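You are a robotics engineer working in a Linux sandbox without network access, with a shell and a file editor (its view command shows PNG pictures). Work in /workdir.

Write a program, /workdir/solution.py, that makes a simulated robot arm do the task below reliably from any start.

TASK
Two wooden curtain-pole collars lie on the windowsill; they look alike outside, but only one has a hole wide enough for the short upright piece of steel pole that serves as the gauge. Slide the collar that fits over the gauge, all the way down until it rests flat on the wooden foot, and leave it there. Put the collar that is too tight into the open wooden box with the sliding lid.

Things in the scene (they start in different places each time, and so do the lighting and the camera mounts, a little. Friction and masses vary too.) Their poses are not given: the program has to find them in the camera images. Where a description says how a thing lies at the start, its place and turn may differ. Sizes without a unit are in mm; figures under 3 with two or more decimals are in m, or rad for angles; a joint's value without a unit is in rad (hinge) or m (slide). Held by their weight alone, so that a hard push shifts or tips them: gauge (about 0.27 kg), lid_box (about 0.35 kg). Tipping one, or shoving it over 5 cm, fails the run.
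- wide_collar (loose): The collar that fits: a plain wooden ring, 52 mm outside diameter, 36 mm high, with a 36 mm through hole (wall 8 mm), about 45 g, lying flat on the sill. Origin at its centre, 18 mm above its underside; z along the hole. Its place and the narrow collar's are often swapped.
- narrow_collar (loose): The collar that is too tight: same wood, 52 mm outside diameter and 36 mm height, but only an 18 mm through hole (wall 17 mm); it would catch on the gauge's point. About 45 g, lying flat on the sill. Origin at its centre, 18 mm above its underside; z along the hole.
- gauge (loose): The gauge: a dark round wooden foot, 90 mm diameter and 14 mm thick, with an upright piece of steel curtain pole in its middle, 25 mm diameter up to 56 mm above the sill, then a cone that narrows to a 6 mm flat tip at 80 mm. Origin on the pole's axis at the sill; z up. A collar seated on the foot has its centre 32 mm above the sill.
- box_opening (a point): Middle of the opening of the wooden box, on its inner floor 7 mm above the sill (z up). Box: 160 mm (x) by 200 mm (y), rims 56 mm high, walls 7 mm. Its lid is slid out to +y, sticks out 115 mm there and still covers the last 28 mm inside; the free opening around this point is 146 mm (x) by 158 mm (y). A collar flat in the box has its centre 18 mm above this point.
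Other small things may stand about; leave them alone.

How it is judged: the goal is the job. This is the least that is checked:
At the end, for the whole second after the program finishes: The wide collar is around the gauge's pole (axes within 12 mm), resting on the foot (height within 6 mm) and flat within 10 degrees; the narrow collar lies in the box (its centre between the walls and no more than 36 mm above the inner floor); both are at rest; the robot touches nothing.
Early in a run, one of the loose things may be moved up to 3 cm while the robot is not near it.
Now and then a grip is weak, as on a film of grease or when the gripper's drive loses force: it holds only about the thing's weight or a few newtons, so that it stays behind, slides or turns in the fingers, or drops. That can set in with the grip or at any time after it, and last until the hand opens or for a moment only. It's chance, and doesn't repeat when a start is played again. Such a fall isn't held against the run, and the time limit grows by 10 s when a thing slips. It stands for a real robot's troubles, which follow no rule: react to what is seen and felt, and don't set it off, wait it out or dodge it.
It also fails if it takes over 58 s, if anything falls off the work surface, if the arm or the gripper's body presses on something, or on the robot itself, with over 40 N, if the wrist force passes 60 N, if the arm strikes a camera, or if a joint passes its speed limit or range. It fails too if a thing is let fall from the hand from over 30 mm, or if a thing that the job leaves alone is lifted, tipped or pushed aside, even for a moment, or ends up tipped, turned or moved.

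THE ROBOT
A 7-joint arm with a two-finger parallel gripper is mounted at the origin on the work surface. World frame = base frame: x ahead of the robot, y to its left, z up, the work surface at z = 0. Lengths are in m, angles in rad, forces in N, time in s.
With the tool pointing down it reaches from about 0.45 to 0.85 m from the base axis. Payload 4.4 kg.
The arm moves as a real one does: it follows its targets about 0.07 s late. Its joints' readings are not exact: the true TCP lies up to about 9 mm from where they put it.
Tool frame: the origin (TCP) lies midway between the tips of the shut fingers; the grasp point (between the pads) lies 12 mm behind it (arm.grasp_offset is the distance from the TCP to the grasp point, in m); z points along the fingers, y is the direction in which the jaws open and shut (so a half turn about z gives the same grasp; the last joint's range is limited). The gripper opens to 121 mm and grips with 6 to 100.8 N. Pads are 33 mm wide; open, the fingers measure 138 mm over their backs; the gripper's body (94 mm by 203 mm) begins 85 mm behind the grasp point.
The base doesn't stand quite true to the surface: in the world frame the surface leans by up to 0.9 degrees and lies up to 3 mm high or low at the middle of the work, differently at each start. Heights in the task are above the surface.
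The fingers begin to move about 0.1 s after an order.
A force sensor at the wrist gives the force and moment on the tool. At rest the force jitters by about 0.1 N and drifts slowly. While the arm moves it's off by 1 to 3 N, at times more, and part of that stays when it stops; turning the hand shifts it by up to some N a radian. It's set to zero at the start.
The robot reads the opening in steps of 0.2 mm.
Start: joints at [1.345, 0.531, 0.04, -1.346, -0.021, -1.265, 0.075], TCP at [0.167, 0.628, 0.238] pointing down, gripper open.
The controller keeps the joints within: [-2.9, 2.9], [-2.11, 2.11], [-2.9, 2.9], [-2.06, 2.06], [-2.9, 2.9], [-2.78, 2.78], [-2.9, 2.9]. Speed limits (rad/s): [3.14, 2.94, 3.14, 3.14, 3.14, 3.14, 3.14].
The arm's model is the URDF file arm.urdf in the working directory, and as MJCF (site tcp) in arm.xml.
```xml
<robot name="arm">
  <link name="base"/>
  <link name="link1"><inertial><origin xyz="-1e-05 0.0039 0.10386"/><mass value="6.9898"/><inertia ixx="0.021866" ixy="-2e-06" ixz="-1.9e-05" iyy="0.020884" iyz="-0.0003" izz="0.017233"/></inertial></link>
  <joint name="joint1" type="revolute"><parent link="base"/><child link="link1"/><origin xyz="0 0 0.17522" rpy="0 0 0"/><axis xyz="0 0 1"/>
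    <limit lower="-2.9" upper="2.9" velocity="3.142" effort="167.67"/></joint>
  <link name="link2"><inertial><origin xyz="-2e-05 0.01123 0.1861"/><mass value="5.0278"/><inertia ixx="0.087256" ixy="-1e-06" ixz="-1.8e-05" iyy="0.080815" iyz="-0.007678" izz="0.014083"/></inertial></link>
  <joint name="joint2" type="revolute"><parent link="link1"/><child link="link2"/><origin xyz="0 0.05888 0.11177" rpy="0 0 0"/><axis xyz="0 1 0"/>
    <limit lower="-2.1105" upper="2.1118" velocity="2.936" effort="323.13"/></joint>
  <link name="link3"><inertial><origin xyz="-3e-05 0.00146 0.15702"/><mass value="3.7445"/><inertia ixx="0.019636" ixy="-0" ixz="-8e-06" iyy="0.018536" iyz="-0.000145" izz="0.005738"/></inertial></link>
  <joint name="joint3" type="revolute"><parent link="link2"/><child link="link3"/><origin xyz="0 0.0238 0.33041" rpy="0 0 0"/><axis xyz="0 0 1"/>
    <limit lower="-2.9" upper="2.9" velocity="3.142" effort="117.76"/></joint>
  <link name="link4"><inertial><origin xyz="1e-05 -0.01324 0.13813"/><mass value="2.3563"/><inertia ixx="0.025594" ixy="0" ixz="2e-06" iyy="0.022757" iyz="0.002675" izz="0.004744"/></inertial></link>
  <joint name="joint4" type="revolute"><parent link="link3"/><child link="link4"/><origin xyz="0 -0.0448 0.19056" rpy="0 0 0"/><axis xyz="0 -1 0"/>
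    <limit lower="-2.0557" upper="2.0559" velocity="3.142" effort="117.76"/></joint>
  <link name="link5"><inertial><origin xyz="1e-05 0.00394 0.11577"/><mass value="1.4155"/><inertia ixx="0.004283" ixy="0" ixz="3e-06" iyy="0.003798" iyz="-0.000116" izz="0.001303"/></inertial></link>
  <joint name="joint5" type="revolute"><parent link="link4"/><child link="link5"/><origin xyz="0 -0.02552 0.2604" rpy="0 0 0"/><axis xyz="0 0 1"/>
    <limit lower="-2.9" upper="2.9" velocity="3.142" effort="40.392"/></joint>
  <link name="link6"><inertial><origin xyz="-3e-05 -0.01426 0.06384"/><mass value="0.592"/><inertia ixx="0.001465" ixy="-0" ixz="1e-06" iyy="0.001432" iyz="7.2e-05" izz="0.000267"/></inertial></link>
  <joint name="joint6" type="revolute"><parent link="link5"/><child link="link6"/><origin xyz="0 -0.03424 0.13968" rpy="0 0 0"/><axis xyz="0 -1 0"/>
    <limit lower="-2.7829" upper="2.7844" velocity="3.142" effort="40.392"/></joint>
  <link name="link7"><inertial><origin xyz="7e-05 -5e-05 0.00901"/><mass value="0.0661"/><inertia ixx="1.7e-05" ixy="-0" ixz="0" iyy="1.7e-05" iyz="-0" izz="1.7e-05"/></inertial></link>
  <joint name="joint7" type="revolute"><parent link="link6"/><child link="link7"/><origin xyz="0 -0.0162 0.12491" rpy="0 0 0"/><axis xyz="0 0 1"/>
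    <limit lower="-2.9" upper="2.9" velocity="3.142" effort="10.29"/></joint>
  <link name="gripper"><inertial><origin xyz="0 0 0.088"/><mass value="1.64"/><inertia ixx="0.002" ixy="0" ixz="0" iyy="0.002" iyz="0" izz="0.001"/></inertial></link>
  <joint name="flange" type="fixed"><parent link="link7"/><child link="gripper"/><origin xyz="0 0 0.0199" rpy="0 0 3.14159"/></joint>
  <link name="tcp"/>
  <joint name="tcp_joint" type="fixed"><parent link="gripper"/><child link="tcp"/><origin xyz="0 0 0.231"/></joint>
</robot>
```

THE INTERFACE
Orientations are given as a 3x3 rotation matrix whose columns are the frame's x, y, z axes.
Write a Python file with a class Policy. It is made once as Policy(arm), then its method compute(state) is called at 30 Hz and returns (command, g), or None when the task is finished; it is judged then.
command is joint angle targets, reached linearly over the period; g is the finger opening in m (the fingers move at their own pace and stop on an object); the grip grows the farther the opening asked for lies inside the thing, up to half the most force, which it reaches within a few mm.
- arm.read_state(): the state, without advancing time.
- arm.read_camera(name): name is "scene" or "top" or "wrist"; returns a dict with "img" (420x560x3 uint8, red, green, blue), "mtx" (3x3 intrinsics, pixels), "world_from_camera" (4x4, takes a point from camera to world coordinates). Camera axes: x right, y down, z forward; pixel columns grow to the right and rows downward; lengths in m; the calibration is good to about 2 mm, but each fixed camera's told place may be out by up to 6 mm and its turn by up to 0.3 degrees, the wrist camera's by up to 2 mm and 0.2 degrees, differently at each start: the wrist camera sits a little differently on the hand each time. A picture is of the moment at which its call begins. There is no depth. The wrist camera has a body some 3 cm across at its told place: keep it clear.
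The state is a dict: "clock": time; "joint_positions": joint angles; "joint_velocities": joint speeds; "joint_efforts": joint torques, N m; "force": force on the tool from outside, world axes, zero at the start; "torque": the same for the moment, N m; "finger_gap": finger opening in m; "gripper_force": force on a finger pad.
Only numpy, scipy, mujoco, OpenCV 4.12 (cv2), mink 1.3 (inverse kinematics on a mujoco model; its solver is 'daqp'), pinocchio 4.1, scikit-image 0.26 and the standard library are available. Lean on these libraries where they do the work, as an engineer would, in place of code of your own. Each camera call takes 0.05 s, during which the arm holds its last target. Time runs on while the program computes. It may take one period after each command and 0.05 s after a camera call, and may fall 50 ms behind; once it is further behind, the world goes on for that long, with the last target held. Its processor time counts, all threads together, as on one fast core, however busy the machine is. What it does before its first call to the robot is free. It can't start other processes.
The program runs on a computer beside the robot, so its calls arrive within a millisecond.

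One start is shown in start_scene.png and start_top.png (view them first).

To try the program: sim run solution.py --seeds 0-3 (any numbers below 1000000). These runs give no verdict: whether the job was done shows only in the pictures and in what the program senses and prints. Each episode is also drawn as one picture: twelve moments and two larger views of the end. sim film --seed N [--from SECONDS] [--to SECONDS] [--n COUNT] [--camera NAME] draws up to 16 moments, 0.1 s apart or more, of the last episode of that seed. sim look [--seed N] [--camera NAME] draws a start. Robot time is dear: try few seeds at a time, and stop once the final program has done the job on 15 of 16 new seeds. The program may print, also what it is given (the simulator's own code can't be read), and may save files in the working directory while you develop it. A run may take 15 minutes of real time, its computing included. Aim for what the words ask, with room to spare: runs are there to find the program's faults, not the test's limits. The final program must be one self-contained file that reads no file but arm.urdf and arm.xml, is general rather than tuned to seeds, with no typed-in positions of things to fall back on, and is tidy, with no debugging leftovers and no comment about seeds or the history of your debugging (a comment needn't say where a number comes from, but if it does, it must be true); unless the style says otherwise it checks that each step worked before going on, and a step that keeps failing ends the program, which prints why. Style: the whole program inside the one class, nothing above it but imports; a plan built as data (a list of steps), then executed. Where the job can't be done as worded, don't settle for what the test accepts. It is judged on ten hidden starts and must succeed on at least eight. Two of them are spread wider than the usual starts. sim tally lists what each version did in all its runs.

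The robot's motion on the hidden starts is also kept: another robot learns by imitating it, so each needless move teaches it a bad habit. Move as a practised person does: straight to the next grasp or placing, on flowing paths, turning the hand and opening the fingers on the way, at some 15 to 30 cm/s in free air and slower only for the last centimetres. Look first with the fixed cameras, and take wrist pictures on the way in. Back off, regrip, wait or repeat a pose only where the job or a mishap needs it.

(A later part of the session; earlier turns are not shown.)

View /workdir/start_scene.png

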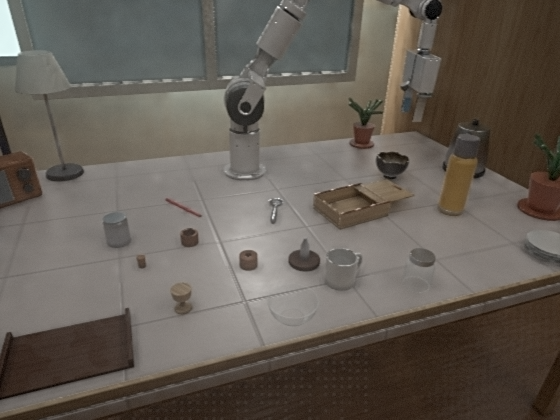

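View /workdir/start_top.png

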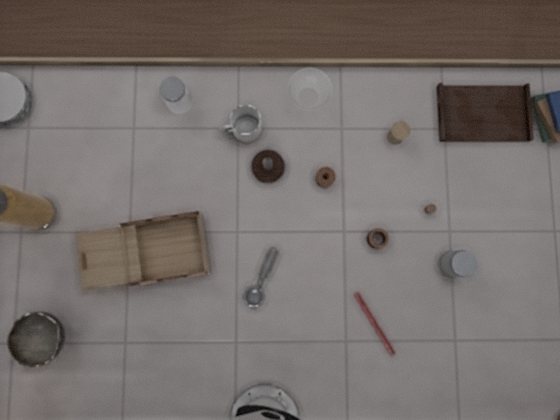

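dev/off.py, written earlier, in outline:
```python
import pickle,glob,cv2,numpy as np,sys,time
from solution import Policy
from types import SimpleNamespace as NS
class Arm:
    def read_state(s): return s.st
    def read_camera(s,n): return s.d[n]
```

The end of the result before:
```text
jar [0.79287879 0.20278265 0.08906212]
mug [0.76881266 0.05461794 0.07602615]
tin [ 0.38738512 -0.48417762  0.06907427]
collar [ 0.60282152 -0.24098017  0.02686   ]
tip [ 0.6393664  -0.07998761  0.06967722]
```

```bash
cd /workdir; cat -n solution.py | sed -n 1,560p; awk 'length>120{print FILENAME": "FNR": "length}' solution.py
```

```bash
cd /workdir; cat > dev/kin.py <<'E'
from off import *
import itertools
q0=np.array([1.345,0.531,0.04,-1.346,-0.021,-1.265,0.075])
for r,b,dy in itertools.product((.39,.41,.44,.5,.8),(-.95,-.1),(-1.6,0,1.6)):
    p=Policy(Arm());p.state={'joint_positions':q0};p.commanded.update(q0);p.goal=p.measured_pose()
    p.elbow=np.interp(r,[0.39, 0.42, 0.46, 0.53], [-1.15, -0.85, -0.55, -0.15]);Q=[q0];err=0
    def run():
        global err
        while p.strokes:
            p.time+=1/30;x=p.pose_at(p.time);q=p.solve_joints(x);Q.append(q);p.state={'joint_positions':q};err=max(err,np.linalg.norm(p.measured_pose()[:3]-x[:3]))
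    p.travel([r*np.cos(b),r*np.sin(b),.13],b+dy,0);run();p.move_z(.015);run();p.move_z(.13);run()
    t=[.38,.4,.13];p.travel(t,p.easy_yaw(p.goal[3],t),0);run();p.move_z(.03);run()
    Q=np.array(Q);print(r,b,dy,'err %.1f mm'%(err*1e3),'vmax %.2f'%(abs(np.diff(Q,axis=0)).max()*30),abs(Q).max(0).round(2))
E
python3 dev/kin.py
```

```text
     1	import collections
     2	import itertools
     3	from types import SimpleNamespace
     4	
     5	import cv2
     6	import mink
     7	import mujoco
     8	import numpy as np
     9	from scipy.optimize import least_squares
    10	from scipy.spatial.transform import Rotation
    11	from skimage.feature import peak_local_max
    12	
    13	
    14	class Policy:
    15	    """Seats the wide collar on the gauge and puts the narrow collar into the box.
    16	
    17	    The top camera finds the things; the wrist camera measures them on the way in, by fitting
    18	    their outlines. The hand's path is a sum of overlapping smooth strokes, so that corners are
    19	    rounded and corrections blend in. Each step of the plan is a generator that yields once per
    20	    control period and raises Mishap when its check fails.
    21	    """
    22	
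    23	    class Mishap(Exception):
    24	        """A step did not work; the message says why."""
    25	
    26	    # Sizes of the things, m.
    27	    RADIUS, HALF_HEIGHT = 0.026, 0.018
    28	    BEVEL = 0.0008
    29	    APPARENT_SIZE = 0.98  # outlines look this much smaller from the wrist, as measured by touch
    30	    HOLE = {"wide": 0.018, "narrow": 0.009}
    31	    OTHER = {"wide": "narrow", "narrow": "wide"}
    32	    FOOT_RADIUS, FOOT_HALF_HEIGHT = 0.045, 0.007
    33	    BOX_LENGTH, BOX_WIDTH, BOX_FLOOR = 0.315, 0.160, 0.007  # the length includes the lid
    34	    BOX_OPENING = np.array([0.146, 0.158])
    35	
    36	    # Motion. A pose is the grasp point, the hand's yaw and pitch, and the elbow swing (joint 3).
    37	    X, Y, Z, YAW, PITCH, ELBOW = range(6)
    38	    UP = np.array([0.0, 0.0, 1.0])
    39	    PERIOD, CAMERA_TIME = 1 / 30, 0.05
    40	    SPEED, RISE_SPEED, TURN_SPEED, TOUCH_SPEED = 0.28, 0.22, 1.2, 0.013
    41	    HOVER = 0.13  # this far above the sill a held collar clears the gauge's point by 28 mm
    42	    GRIP_ABOVE_CENTRE = 0.004
    43	    OPEN, SHUT = 0.076, 0.046
    44	    LIGHT_GRIP, SLACK_GRIP, TOUCH_FORCE, BUMP_FORCE = 18.0, 3.0, 3.5, 20.0
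    45	    MAX_TILT = np.radians(25)  # the most that the hand leans to keep a held collar level
    46	    MAX_MISHAPS = 4
    47	
    48	    # Overhead maps: cell size, the corner with the largest x and y, and (columns, rows).
    49	    CELL, MAP_CORNER, MAP_SIZE = 0.002, np.array([0.95, 0.70]), (680, 420)
    50	    EDGE_POINTS = {"silhouette": 64, "face": 48, "mouth": 40, "far mouth": 32}
    51	    WRIST_ROWS = 272  # the gripper's body hides the rows below
    52	
    53	    def __init__(self, arm):
    54	        self.arm = arm
    55	        self.plan = [
    56	            (self.survey, None),
    57	            (self.reach, "wide"),
    58	            (self.grasp, "wide"),
    59	            (self.lift, "wide"),
    60	            (self.carry_to_gauge, "wide"),
    61	            (self.lower, "wide"),
    62	            (self.release, "wide"),
    63	            (self.reach, "narrow"),
    64	            (self.grasp, "narrow"),
    65	            (self.lift, "narrow"),
    66	            (self.carry_to_box, "narrow"),
    67	            (self.lower, "narrow"),
    68	            (self.release, "narrow"),
    69	            (self.come_to_rest, None),
    70	        ]
    71	
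    72	        model = mujoco.MjModel.from_xml_path("arm.xml")
    73	        self.commanded = mink.Configuration(model)
    74	        self.measured = mink.Configuration(model)
    75	        self.hand_task = mink.FrameTask("tcp", "site", 1.0, 0.5, lm_damping=1e-3)
    76	        self.elbow_task = mink.PostureTask(model, cost=[0, 0, 0.01, 0, 0, 0, 0])
    77	        self.limits = [
    78	            mink.ConfigurationLimit(model, min_distance_from_limits=0.03),
    79	            mink.VelocityLimit(model, {f"joint{i}": 2.0 for i in range(1, 8)}),
    80	        ]
    81	
    82	        self.state = None
    83	        self.time = 0.0  # time along the path
    84	        self.goal = None  # the pose at which all strokes end
    85	        self.strokes = []
    86	        self.opening = 0.121
    87	        self.eased_at = None  # when the grip was eased to a light one
    88	        self.held = None  # the collar in the hand, with its centre and axis in the hand's frame
    89	        self.things = {}
    90	        self.elbow = 0.0
    91	        self.clutter = None
    92	        self.start_wood = None
    93	        self.script = self.execute()
    94	
    95	    # ------------------------------------------------------------------ running the plan
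    96	
    97	    def compute(self, state):
    98	        self.state = state
    99	        if self.goal is None:
   100	            self.commanded.update(state["joint_positions"])
   101	            self.goal = self.measured_pose()
   102	        try:
   103	            next(self.script)
   104	        except StopIteration:
   105	            return None
   106	        self.time += self.PERIOD
   107	        self.regulate_grip()
   108	        return self.solve_joints(self.pose_at(self.time)), self.opening
   109	
   110	    def execute(self):
   111	        """Runs the plan. After a mishap it goes on from the step that fits where the collar now is."""
   112	        index, mishaps, upset = 0, collections.Counter(), False
   113	        while index < len(self.plan):
   114	            step, name = self.plan[index]
   115	            try:
   116	                if not upset:
   117	                    yield from step(name)
   118	                    index += 1
   119	                elif self.held:
   120	                    index = self.plan.index((self.lift, name))
   121	                else:
   122	                    step = self.recover
   123	                    yield from step(name)
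   124	                    placed = self.is_placed(name)
   125	                    index = self.plan.index((self.release, name)) + 1 if placed else self.plan.index((self.reach, name))
   126	                upset = False
   127	            except self.Mishap as why:
   128	                print(f"{self.state['clock']:.1f} s, {step.__name__} {name or ''}: {why}")
   129	                mishaps[name] += 1
   130	                upset = name is not None
   131	                self.brake()
   132	                if mishaps[name] > self.MAX_MISHAPS:
   133	                    print("Giving up: the step keeps failing.")
   134	                    while self.strokes:
   135	                        yield
   136	                    return
   137	        print(f"Done at {self.state['clock']:.1f} s: the wide collar is on the gauge, the narrow one in the box.")
   138	
   139	    # ------------------------------------------------------------------ the steps
   140	
   141	    def survey(self, _):
   142	        """Finds the collars, the gauge, the box and the clutter with the top camera."""
   143	        shot = self.take_picture("top")
   144	        plan_view = self.overhead(shot, 0.025)
   145	        self.things = {"gauge": self.find_gauge(shot, plan_view), **self.find_collars(shot, plan_view)}
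   146	        self.things["box"] = self.find_box(shot)
   147	        if self.things["box"] is None:
   148	            raise self.Mishap("the box is not in sight")
   149	        self.map_clutter(plan_view)
   150	        # Near the base the hand only gets down to the sill with the elbow swung out.
   151	        nearest = min(np.linalg.norm(thing.centre[:2]) for thing in self.things.values())
   152	        self.elbow = np.interp(nearest, [0.39, 0.42, 0.46, 0.53], [-1.15, -0.85, -0.55, -0.15])
   153	        yield
   154	
   155	    def reach(self, name):
   156	        """Brings the open hand over a collar, measuring it on the way in."""
   157	        collar = self.things[name]
   158	        self.opening = self.OPEN
   159	        self.travel([*collar.centre[:2], self.hover_height()], self.grasp_yaw(name), pitch=0.0)
   160	        seen = yield from self.sight(name)
   161	        moved = np.linalg.norm(seen.centre[:2] - collar.centre[:2]) > 0.015
   162	        self.things[name] = seen
   163	        self.adjust([*seen.centre[:2], self.goal[self.Z]], self.grasp_yaw(name) if moved else None)
   164	        yield from self.wait_until(lambda: self.way_left() < 0.015 and self.turn_left() < 0.2)
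   165	
   166	    def grasp(self, name):
   167	        """Comes down around the collar, with a last correction on the way, and grips it."""
   168	        collar = self.things[name]
   169	        self.move_z(self.grasp_point(collar)[2])
   170	        yield from self.wait_until(lambda: self.height_left() < 0.085)
   171	        shot = yield from self.glance()
   172	        seen = self.locate(shot, name, collar, 0.008)
   173	        if seen is not None:
   174	            if np.linalg.norm(seen.centre[:2] - collar.centre[:2]) > 0.008:
   175	                raise self.Mishap("the collar is not where it was seen")
   176	            collar = self.things[name] = seen
   177	            self.adjust(self.grasp_point(collar))
   178	        yield from self.wait_until(lambda: self.height_left() < 0.002)
   179	        self.opening = self.SHUT
   180	        yield from self.pause(0.1)
   181	        self.refresh("gauge" if name == "wide" else "box")
   182	        if name == "wide" and abs(collar.axis[2]) > 0.98 and not self.near_gauge(collar.centre):
   183	            # The collar, seen whole and from close by, tells the sill's height best.
   184	            self.things["gauge"].centre[2] = collar.centre[2] - self.HALF_HEIGHT + self.FOOT_HALF_HEIGHT
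   185	        if not (yield from self.gripped()):
   186	            print("The grip feels slack; gripping again.")
   187	            self.opening = 2 * self.RADIUS + 0.008
   188	            yield from self.pause(0.3)
   189	            self.opening = self.SHUT
   190	            if not (yield from self.gripped()):
   191	                raise self.Mishap("the fingers get no grip")
   192	        gap = self.state["finger_gap"]
   193	        if abs(gap - 2 * self.RADIUS) > 0.004:
   194	            raise self.Mishap(f"the fingers stopped at {gap * 1000:.0f} mm, not across the collar")
   195	        self.hold(name, collar, self.measured_frame(), gap)
   196	        self.held.centre[1] = 0.0
   197	
   198	    def lift(self, _):
   199	        """Lifts the collar clear of its neighbours, feeling that it comes along."""
   200	        self.opening, self.eased_at = self.SHUT, None
   201	        self.move_z(self.hover_height())
   202	        short_of_top = 0.02 if self.near_gauge(self.goal) else 0.06
   203	        yield from self.wait_until(lambda: self.height_left() < short_of_top, bumps=False)
   204	
   205	    def carry_to_gauge(self, _):
   206	        """Carries the collar over the pole, measuring both in the same wrist picture."""
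   207	        yield from self.stand_up_if_tilted()
   208	        yaw = self.easy_yaw(self.goal[self.YAW], self.target("wide"))
   209	        self.travel(self.over_target(yaw), yaw, self.level_pitch())
   210	        self.things["gauge"] = yield from self.sight("gauge")
   211	        yield from self.stand_up_if_tilted()
   212	        self.adjust(self.over_target(), pitch=self.level_pitch())
   213	        yield from self.wait_until(lambda: self.way_left() < 0.012 and self.turn_left() < 0.05)
   214	
   215	    def carry_to_box(self, _):
   216	        """Carries the collar over the middle of the box's opening."""
   217	        yaw = self.easy_yaw(self.goal[self.YAW], self.target("narrow"))
   218	        self.travel(self.over_target(yaw), yaw, 0.0)
   219	        yield from self.wait_until(lambda: self.way_left() < 0.025)
   220	
   221	    def lower(self, name):
   222	        """Lowers the collar, with a last look on the way, until it is felt to rest in its place."""
   223	        doubt = 0.007
   224	        self.start_down(self.target(name)[2], doubt)
   225	        yield from self.pause(0.2)
   226	        shot = yield from self.glance()
   227	        self.measure_held(shot)
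   228	        if name == "wide":
   229	            gauge = self.locate(shot, "gauge", self.things["gauge"], 0.01)
   230	            if gauge is not None:
   231	                self.things["gauge"], doubt = gauge, 0.004
   232	            point = self.over_target()
   233	            if np.linalg.norm(point - self.goal[:3]) > 0.01 or abs(self.held_tilt() + self.goal[self.PITCH]) > 0.2:
   234	                raise self.Mishap("the collar is no longer in line with the pole")
   235	            self.adjust(point)
   236	        error = yield from self.touch_down(self.target(name)[2], doubt)
   237	        if error > (0.01 if name == "wide" else 0.03):
   238	            raise self.Mishap(f"the collar caught on something {error * 1000:.0f} mm too high")
   239	
   240	    def release(self, name):
   241	        """Lets go, rises, and checks on the way up that the collar lies where it should."""
   242	        yield from self.let_go()
   243	        if name == "wide":
   244	            self.refresh("narrow")
   245	        self.move_z(self.hover_height())
   246	        yield from self.wait_until(lambda: self.height_left() < 0.05)
   247	        shot = yield from self.glance()
   248	        seen = self.locate(shot, name, self.things[name], 0.012)
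   249	        if seen is None:
   250	            raise self.Mishap("the collar is not seen where it was put")
   251	        self.things[name] = seen
   252	        if not self.is_placed(name):
   253	            raise self.Mishap("the collar is not in its place")
   254	        yield from self.wait_until(lambda: self.height_left() < 0.025)
   255	
   256	    def come_to_rest(self, _):
   257	        yield from self.finish_moving()
   258	
   259	    # ------------------------------------------------------------------ parts of steps
   260	
   261	    def sight(self, name):
   262	        """Measures a thing with the wrist camera as the hand nears it; steps back if it stays hidden."""
   263	        def in_view(distance):
   264	            pose = self.pose_at(self.time)
   265	            ahead = (self.goal - pose)[:3] @ self.rotation(pose[self.YAW], 0.0)[:, 0]
   266	            return self.way_left() < distance and ahead > -0.015 and self.height_left() < 0.03
   267	
   268	        for distance, step_back in ((0.09, 0.0), (0.004, 0.0), (0.004, 0.04)):
   269	            self.adjust(self.goal[:3] - step_back * self.rotation(self.goal[self.YAW], 0.0)[:, 0])
   270	            yield from self.wait_until(lambda: in_view(distance))
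   271	            shot = yield from self.glance()
   272	            if self.held:
   273	                self.measure_held(shot)
   274	            seen = self.locate(shot, name, self.things[name], 0.05)
   275	            if seen is not None and not self.is_other_collar(shot, name, seen):
   276	                return seen
   277	        raise self.Mishap(f"the wrist camera does not find '{name}'")
   278	
   279	    def gripped(self):
   280	        def firm():
< truncated lines 281-302 >
...urns how far above the expected floor that was."""
   303	        expected, forces = self.resting_height(floor), []
   304	        self.adjust(np.array([*self.goal[:2], expected + doubt + 0.003]))
   305	
   306	        def pressed(limit):
   307	            forces.append(self.state["force"][2])
   308	            return len(forces) > 4 and forces[-1] - np.median(forces[-9:-2]) > limit
   309	
   310	        yield from self.wait_until(lambda: pressed(8.0) or self.height_left() < 0.006, bumps=False)
   311	        if self.height_left() < 0.006:
   312	            self.add_stroke({self.Z: self.goal[self.Z] - 0.04}, 0.04 / self.TOUCH_SPEED, 0.15)
   313	            yield from self.wait_until(lambda: pressed(self.TOUCH_FORCE) or not self.strokes, bumps=False)
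   314	        if not self.strokes:
   315	            raise self.Mishap("nothing was felt under the collar")
   316	        self.strokes = []
   317	        self.goal[self.Z] = self.measured_pose()[self.Z] + 0.0002
   318	        return self.goal[self.Z] - expected
   319	
   320	    def let_go(self):
   321	        width = self.held.width
   322	        self.forget_grip()
   323	        self.opening = width + 0.016
   324	        deadline = self.time + 0.8
   325	        yield from self.wait_until(lambda: self.state["finger_gap"] > width + 0.005 or self.time > deadline, bumps=False)
   326	        if self.state["finger_gap"] < width + 0.005:
   327	            raise self.Mishap("the fingers did not open")
   328	
   329	    def stand_up_if_tilted(self):
   330	        """A collar held too crooked for the pole is set down so that it falls flat, to be regripped."""
   331	        if abs(self.held_tilt()) <= self.MAX_TILT:
   332	            return
   333	        tilt = self.held_tilt()
   334	        if tilt < -np.radians(80):
   335	            tilt += np.pi
   336	        pitch = -np.sign(tilt) * max(0.0, abs(tilt) - np.radians(30))
   337	        spot, yaw = self.free_spot(pitch)
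   338	        self.travel([*spot, self.hover_height() + 0.02], yaw, pitch)
   339	        yield from self.wait_until(lambda: self.way_left() < 0.01 and self.turn_left() < 0.05)
   340	        self.start_down(self.sill_height(), 0.008)
   341	        yield from self.touch_down(self.sill_height(), 0.008)
   342	        yield from self.let_go()
   343	        self.move_z(self.hover_height())
   344	        yield from self.wait_until(lambda: self.height_left() < 0.03)
   345	        self.travel(self.goal[:3], self.easy_yaw(yaw, spot, 0.6), 0.0)
   346	        yield from self.finish_moving()
   347	        raise self.Mishap("the collar sat crooked in the fingers and was set down for a new grip")
   348	
   349	    def recover(self, name):
   350	        """Gets the hand clear and finds the collar again, first below the hand, then from above."""
   351	        self.move_z(max(self.hover_height(), self.goal[self.Z]))
   352	        self.opening = self.OPEN
   353	        self.adjust(self.goal[:3], pitch=0.0)
   354	        yield from self.finish_moving(bumps=False)
   355	        if (yield from self.search_below(name)):
   356	            return
   357	        spots = self.new_wood(name)[:1]
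   358	        box = self.target("narrow")[:2]
   359	        if name == "narrow" and np.linalg.norm(self.goal[:2] - box) < 0.2:
   360	            spots.append(box * (1 - 0.035 / np.linalg.norm(box)))  # from here the whole opening is in view
   361	        if (yield from self.search_at(name, spots)):
   362	            return
   363	        # The arm may be hiding the collar from the top camera: swing it aside.
   364	        bearing = 0.7 if np.arctan2(self.goal[self.Y], self.goal[self.X]) < 0.15 else -0.9
   365	        self.travel([0.5 * np.cos(bearing), 0.5 * np.sin(bearing), 0.24], bearing, 0.0)
   366	        yield from self.finish_moving()
   367	        if not (yield from self.search_at(name, self.new_wood(name)[:2])):
   368	            raise self.Mishap("the collar is nowhere to be seen")
   369	
   370	    def search_at(self, name, spots):
   371	        for spot in spots:
   372	            self.travel([*spot, self.hover_height() + 0.02], np.arctan2(spot[1], spot[0]), 0.0)
   373	            yield from self.finish_moving()
   374	            if (yield from self.search_below(name)):
   375	                return True
   376	        return False
   377	
   378	    def search_below(self, name):
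   379	        """Looks for the collar under the hand and, if it is still rolling, watches until it stops."""
   380	        before = None
   381	        for _ in range(8):
   382	            yield from self.pause(0.15)
   383	            shot = self.take_picture("wrist")
   384	            seen = before and self.locate(shot, name, before, 0.003)
   385	            if seen and np.linalg.norm((seen.centre - before.centre)[:2]) < 0.0015:
   386	                break
   387	            before = self.find_fallen(shot, name)
   388	            if before is None:
   389	                return False
   390	            self.things[name] = before
   391	        return True
   392	
   393	    # ------------------------------------------------------------------ where things should go
   394	
   395	    def target(self, name):
   396	        """The point on which the middle of the collar's underside is to rest."""
   397	        if name == "wide":
   398	            return self.things["gauge"].centre + self.FOOT_HALF_HEIGHT * self.UP
   399	        return np.array([*self.things["box"].centre[:2], self.sill_height() + self.BOX_FLOOR])
   400	
   401	    def sill_height(self):
   402	        return self.things["gauge"].centre[2] - self.FOOT_HALF_HEIGHT
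   403	
   404	    def hover_height(self):
   405	        return self.sill_height() + self.HOVER
   406	
   407	    def near_gauge(self, point):
   408	        return np.linalg.norm(point[:2] - self.things["gauge"].centre[:2]) < self.FOOT_RADIUS + 0.04
   409	
   410	    def is_placed(self, name):
   411	        collar = self.things[name]
   412	        off = collar.centre - self.target(name) - self.HALF_HEIGHT * self.UP
   413	        if name == "wide":
   414	            return np.linalg.norm(off[:2]) < 0.01 and off[2] < 0.01 and abs(collar.axis[2]) > np.cos(0.2)
   415	        along = self.things["box"].axis[:2]
   416	        return (abs(off[:2] @ [along[1], -along[0]]) < self.BOX_OPENING[0] / 2
   417	                and abs(off[:2] @ along) < self.BOX_OPENING[1] / 2 + 0.01 and off[2] < 0.025)
   418	
   419	    def over_target(self, yaw=None):
   420	        """The grasp point that puts the held collar, level, above its target."""
   421	        name = self.held.name
   422	        turn = self.rotation(self.goal[self.YAW] if yaw is None else yaw, self.level_pitch())
   423	        return np.array([*(self.target(name) - turn @ self.held.centre)[:2], self.goal[self.Z]])
   424	
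   425	    def grasp_point(self, collar):
   426	        point = collar.centre + self.GRIP_ABOVE_CENTRE * self.UP
   427	        if self.near_gauge(point):
   428	            point[2] = max(point[2], self.target("wide")[2] + self.arm.grasp_offset + 0.005)
   429	        return point
   430	
   431	    def grasp_yaw(self, name):
   432	        """The yaw that keeps the fingers clear of the neighbours with little turning."""
   433	        collar = self.things[name]
   434	        bearing = np.arctan2(collar.centre[1], collar.centre[0])
   435	        if abs(collar.axis[2]) < np.cos(0.2):
   436	            return self.nearest_yaw(np.arctan2(collar.axis[1], collar.axis[0]), bearing)
   437	        handy = self.goal[self.YAW]
   438	        if name == "wide":
   439	            # Best is a yaw at which the wrist camera will see the gauge coming.
   440	            heading = np.arctan2(*(self.things["gauge"].centre - collar.centre)[1::-1])
   441	            off = (heading - bearing + np.pi) % (2 * np.pi) - np.pi
   442	            handy = bearing + off - np.clip(off, -1.7, 1.7)
   443	        handy = self.easy_yaw(handy, collar.centre, 0.9)
   444	        points, weights = self.obstacles(name, collar.centre[:2], 0.12)
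   445	
   446	        def cost(yaw):
   447	            local = np.abs(points @ self.rotation(yaw, 0.0)[:2, :2])
   448	            outside = np.abs(local - [0.0, self.OPEN / 2 + 0.006]) - [0.0165, 0.006]
   449	            distance = np.linalg.norm(np.maximum(outside, 0.0), axis=1)
   450	            return weights @ np.exp(-distance / 0.010) + 6.0 * (yaw - handy) ** 2
   451	
   452	        return min(bearing + np.linspace(-1.6, 1.6, 33), key=cost)
   453	
   454	    def free_spot(self, pitch):
   455	        """A nearby clear place to set a collar down, and the yaw at which a leaning hand fits there."""
   456	        here = self.pose_at(self.time)
   457	        points, weights = self.obstacles(self.held.name, here[:2], 0.7)
   458	        points, weights = points[::5] + here[:2], weights[::5]
   459	        lean = np.sin(-pitch)
   460	        span = sorted([-0.08 * np.sign(lean or 1.0), 0.08 * np.sign(lean or 1.0) + 0.2 * lean])
   461	        options = []
   462	        for radius, bearing, side in itertools.product(np.arange(0.47, 0.72, 0.03), np.arange(-0.9, 0.3, 0.06), (-1, 1)):
   463	            spot, yaw = radius * np.array([np.cos(bearing), np.sin(bearing)]), bearing + side * np.pi / 2
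   464	            local = (points - spot) @ self.rotation(yaw, 0.0)[:2, :2]
   465	            inside = (local[:, 0] > span[0]) & (local[:, 0] < span[1]) & (np.abs(local[:, 1]) < 0.08 + 0.05 * abs(lean))
   466	            effort = 20 * np.linalg.norm(spot - here[:2]) + abs(yaw - here[self.YAW])
   467	            options.append((weights @ inside + effort, spot, yaw))
   468	        return min(options, key=lambda option: option[0])[1:]
   469	
   470	    def obstacles(self, name, centre, radius):
   471	        """Weighted points, relative to centre, that cover all but the named collar."""
   472	        points, weights = [self.clutter[0]], [self.clutter[1]]
   473	        for other in (self.OTHER[name], "gauge"):
   474	            rim = self.ring(self.things[other].centre, self.UP, self.FOOT_RADIUS if other == "gauge" else self.RADIUS)
   475	            points.append(rim[:, :2])
   476	            weights.append(np.full(len(rim), 5.0))
   477	        points, weights = np.vstack(points) - centre, np.concatenate(weights)
   478	        near = np.linalg.norm(points, axis=1) < radius
   479	        return points[near], weights[near]
   480	
   481	    @staticmethod
   482	    def easy_yaw(yaw, point, limit=1.6):
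   483	        """The nearest yaw that leaves the last joint well within its range at a point."""
   484	        bearing = np.arctan2(point[1], point[0])
   485	        return np.clip(yaw, bearing - limit, bearing + limit)
   486	
   487	    @staticmethod
   488	    def nearest_yaw(yaw, reference):
   489	        return reference + (yaw - reference + np.pi / 2) % np.pi - np.pi / 2
   490	
   491	    # ------------------------------------------------------------------ the collar in the hand
   492	
   493	    def hold(self, name, collar, hand, width):
   494	        turn, origin = hand
   495	        self.held = SimpleNamespace(name=name, width=width, centre=(collar.centre - origin) @ turn,
   496	                                    axis=collar.axis @ turn)
   497	
   498	    def held_in_world(self, hand):
   499	        turn, origin = hand
   500	        return SimpleNamespace(centre=origin + turn @ self.held.centre, axis=turn @ self.held.axis)
   501	
   502	    def held_tilt(self):
   503	        return np.arctan(self.held.axis[0] / (self.held.axis[2] or 1e-9))
   504	
   505	    def level_pitch(self):
   506	        tilt = self.held_tilt()
   507	        return -tilt if self.held.name == "wide" and 0.08 < abs(tilt) <= self.MAX_TILT else 0.0
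   508	
   509	    def forget_grip(self):
   510	        self.things[self.held.name] = self.held_in_world(self.measured_frame())
   511	        self.held = self.eased_at = None
   512	
   513	    def measure_held(self, shot):
   514	        """Updates the collar's place in the hand; it may have slid or turned since it was gripped."""
   515	        name, believed = self.held.name, self.held_in_world(shot.hand)
   516	        seen = self.locate(shot, name, believed, 0.005)
   517	        if seen is None or np.linalg.norm(((seen.centre - believed.centre) @ shot.hand[0])[:2]) > 0.003:
   518	            jaws, fingers = shot.hand[0][:, 1], shot.hand[0][:, 2]
   519	            exact = name == "wide"  # the tilt only matters on the pole
   520	            turns = (0.0, -0.3, 0.3, -0.7, 0.7, -1.1, 1.1, 1.57) if exact else (0.0,)
   521	            guesses = [SimpleNamespace(centre=believed.centre + slide * fingers,
   522	                                       axis=Rotation.from_rotvec(turn * jaws).apply(believed.axis))
   523	                       for slide in (0.0, 0.011, 0.022) for turn in turns]
   524	            seen = self.likelier(seen, self.best_of(shot, name, guesses, 0.012, exact, fits=3 if exact else 1))
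   525	        if seen is not None:
   526	            depth = self.held.centre[2]
   527	            self.hold(name, seen, shot.hand, self.held.width)
   528	            if self.held.centre[2] < depth + 0.006:  # a slide is downward, and a small one cannot be told
   529	                self.held.centre[2] = depth
   530	
   531	    def regulate_grip(self):
   532	        """Keeps a light grip at its force, and squeezes again as soon as it goes slack."""
   533	        if self.eased_at is None or self.time < self.eased_at + 0.25:
   534	            return
   535	        force = self.state["gripper_force"]
   536	        if force < self.SLACK_GRIP:
   537	            self.opening, self.eased_at = self.SHUT, None
   538	        else:
   539	            self.opening += 3e-6 * (force - self.LIGHT_GRIP)
   540	
   541	    # ------------------------------------------------------------------ waiting and watching
   542	
   543	    def wait_until(self, done, bumps=True):
   544	        """Lets the motion run on, watching for a lost collar and for bumps."""
   545	        calm = np.linalg.norm(self.state["force"])
   546	        while True:
   547	            if self.held and self.state["finger_gap"] < min(self.held.width - 0.002, self.SHUT + 0.002):
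   548	                self.forget_grip()
   549	                raise self.Mishap("the collar slipped from the fingers")
   550	            if bumps and np.linalg.norm(self.state["force"]) > calm + self.BUMP_FORCE:
   551	                self.strokes, self.goal = [], self.measured_pose()
   552	                raise self.Mishap("the hand bumped into something")
   553	            if done():
   554	                return
   555	            yield
   556	
   557	    def pause(self, seconds):
   558	        end = self.time + seconds
   559	        yield from self.wait_until(lambda: self.time >= end)
   560	
solution.py: 325: 121
solution.py: 462: 121
solution.py: 774: 129
```

```text
0.39 -0.95 -1.6 err 0.6 mm vmax 1.76 [1.44 1.17 1.25 2.03 1.32 1.31 1.4 ]
0.39 -0.95 0 err 0.6 mm vmax 2.00 [1.44 1.17 1.25 2.03 1.32 1.31 1.16]
0.39 -0.95 1.6 err 1.9 mm vmax 2.00 [1.44 1.17 1.25 2.03 1.32 1.31 2.76]
0.39 -0.1 -1.6 err 0.6 mm vmax 1.25 [1.44 1.17 1.25 2.03 1.32 1.26 1.  ]
0.39 -0.1 0 err 0.6 mm vmax 1.25 [1.44 1.17 1.25 2.03 1.32 1.26 1.16]
0.39 -0.1 1.6 err 0.6 mm vmax 1.54 [1.44 1.17 1.25 2.03 1.32 1.26 2.76]
0.41 -0.95 -1.6 err 0.0 mm vmax 1.22 [1.4  1.02 0.95 2.03 1.07 1.29 1.46]
0.41 -0.95 0 err 0.0 mm vmax 1.22 [1.4  1.02 0.95 2.03 1.07 1.29 1.05]
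0.41 -0.95 1.6 err 0.0 mm vmax 1.44 [1.4  1.02 0.95 2.03 1.07 1.29 2.53]
0.41 -0.1 -1.6 err 0.0 mm vmax 0.80 [1.4  1.02 0.95 2.01 1.07 1.26 1.11]
0.41 -0.1 0 err 0.0 mm vmax 0.80 [1.4  1.02 0.95 2.01 1.07 1.26 0.93]
0.41 -0.1 1.6 err 0.0 mm vmax 1.35 [1.4  1.02 0.95 2.01 1.07 1.26 2.53]
0.44 -0.95 -1.6 err 0.0 mm vmax 1.05 [1.35 0.87 0.7  1.99 0.8  1.28 1.52]
0.44 -0.95 0 err 0.0 mm vmax 1.05 [1.35 0.87 0.7  1.99 0.8  1.28 1.22]
0.44 -0.95 1.6 err 0.0 mm vmax 1.17 [1.35 0.87 0.7  1.99 0.8  1.28 2.27]
0.44 -0.1 -1.6 err 0.0 mm vmax 0.70 [1.35 0.87 0.7  1.97 0.8  1.26 1.3 ]
0.44 -0.1 0 err 0.0 mm vmax 0.70 [1.35 0.87 0.7  1.97 0.8  1.26 0.67]
0.44 -0.1 1.6 err 0.0 mm vmax 1.11 [1.35 0.87 0.7  1.97 0.8  1.26 2.27]
0.5 -0.95 -1.6 err 0.0 mm vmax 0.84 [1.35 0.71 0.32 1.91 0.35 1.26 1.57]
0.5 -0.95 0 err 0.0 mm vmax 0.84 [1.35 0.71 0.32 1.91 0.35 1.26 1.48]
0.5 -0.95 1.6 err 0.0 mm vmax 0.84 [1.35 0.71 0.32 1.91 0.35 1.26 1.85]
0.5 -0.1 -1.6 err 0.0 mm vmax 0.67 [1.35 0.71 0.32 1.91 0.35 1.26 1.52]
0.5 -0.1 0 err 0.0 mm vmax 0.60 [1.35 0.71 0.32 1.91 0.35 1.26 0.79]
0.5 -0.1 1.6 err 0.0 mm vmax 0.81 [1.35 0.71 0.32 1.91 0.35 1.26 1.85]
0.8 -0.95 -1.6 err 0.0 mm vmax 0.70 [1.35 1.05 0.15 1.95 0.15 1.31 1.58]
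0.8 -0.95 0 err 0.0 mm vmax 0.70 [1.35 1.05 0.15 1.95 0.15 1.31 1.58]
0.8 -0.95 1.6 err 0.0 mm vmax 0.70 [1.35 1.05 0.15 1.95 0.15 1.31 1.63]
0.8 -0.1 -1.6 err 0.0 mm vmax 0.79 [1.35 1.05 0.15 1.81 0.15 1.31 1.58]
0.8 -0.1 0 err 0.0 mm vmax 0.79 [1.35 1.05 0.15 1.81 0.15 1.31 0.89]
0.8 -0.1 1.6 err 0.0 mm vmax 0.79 [1.35 1.05 0.15 1.81 0.15 1.31 1.63]
```

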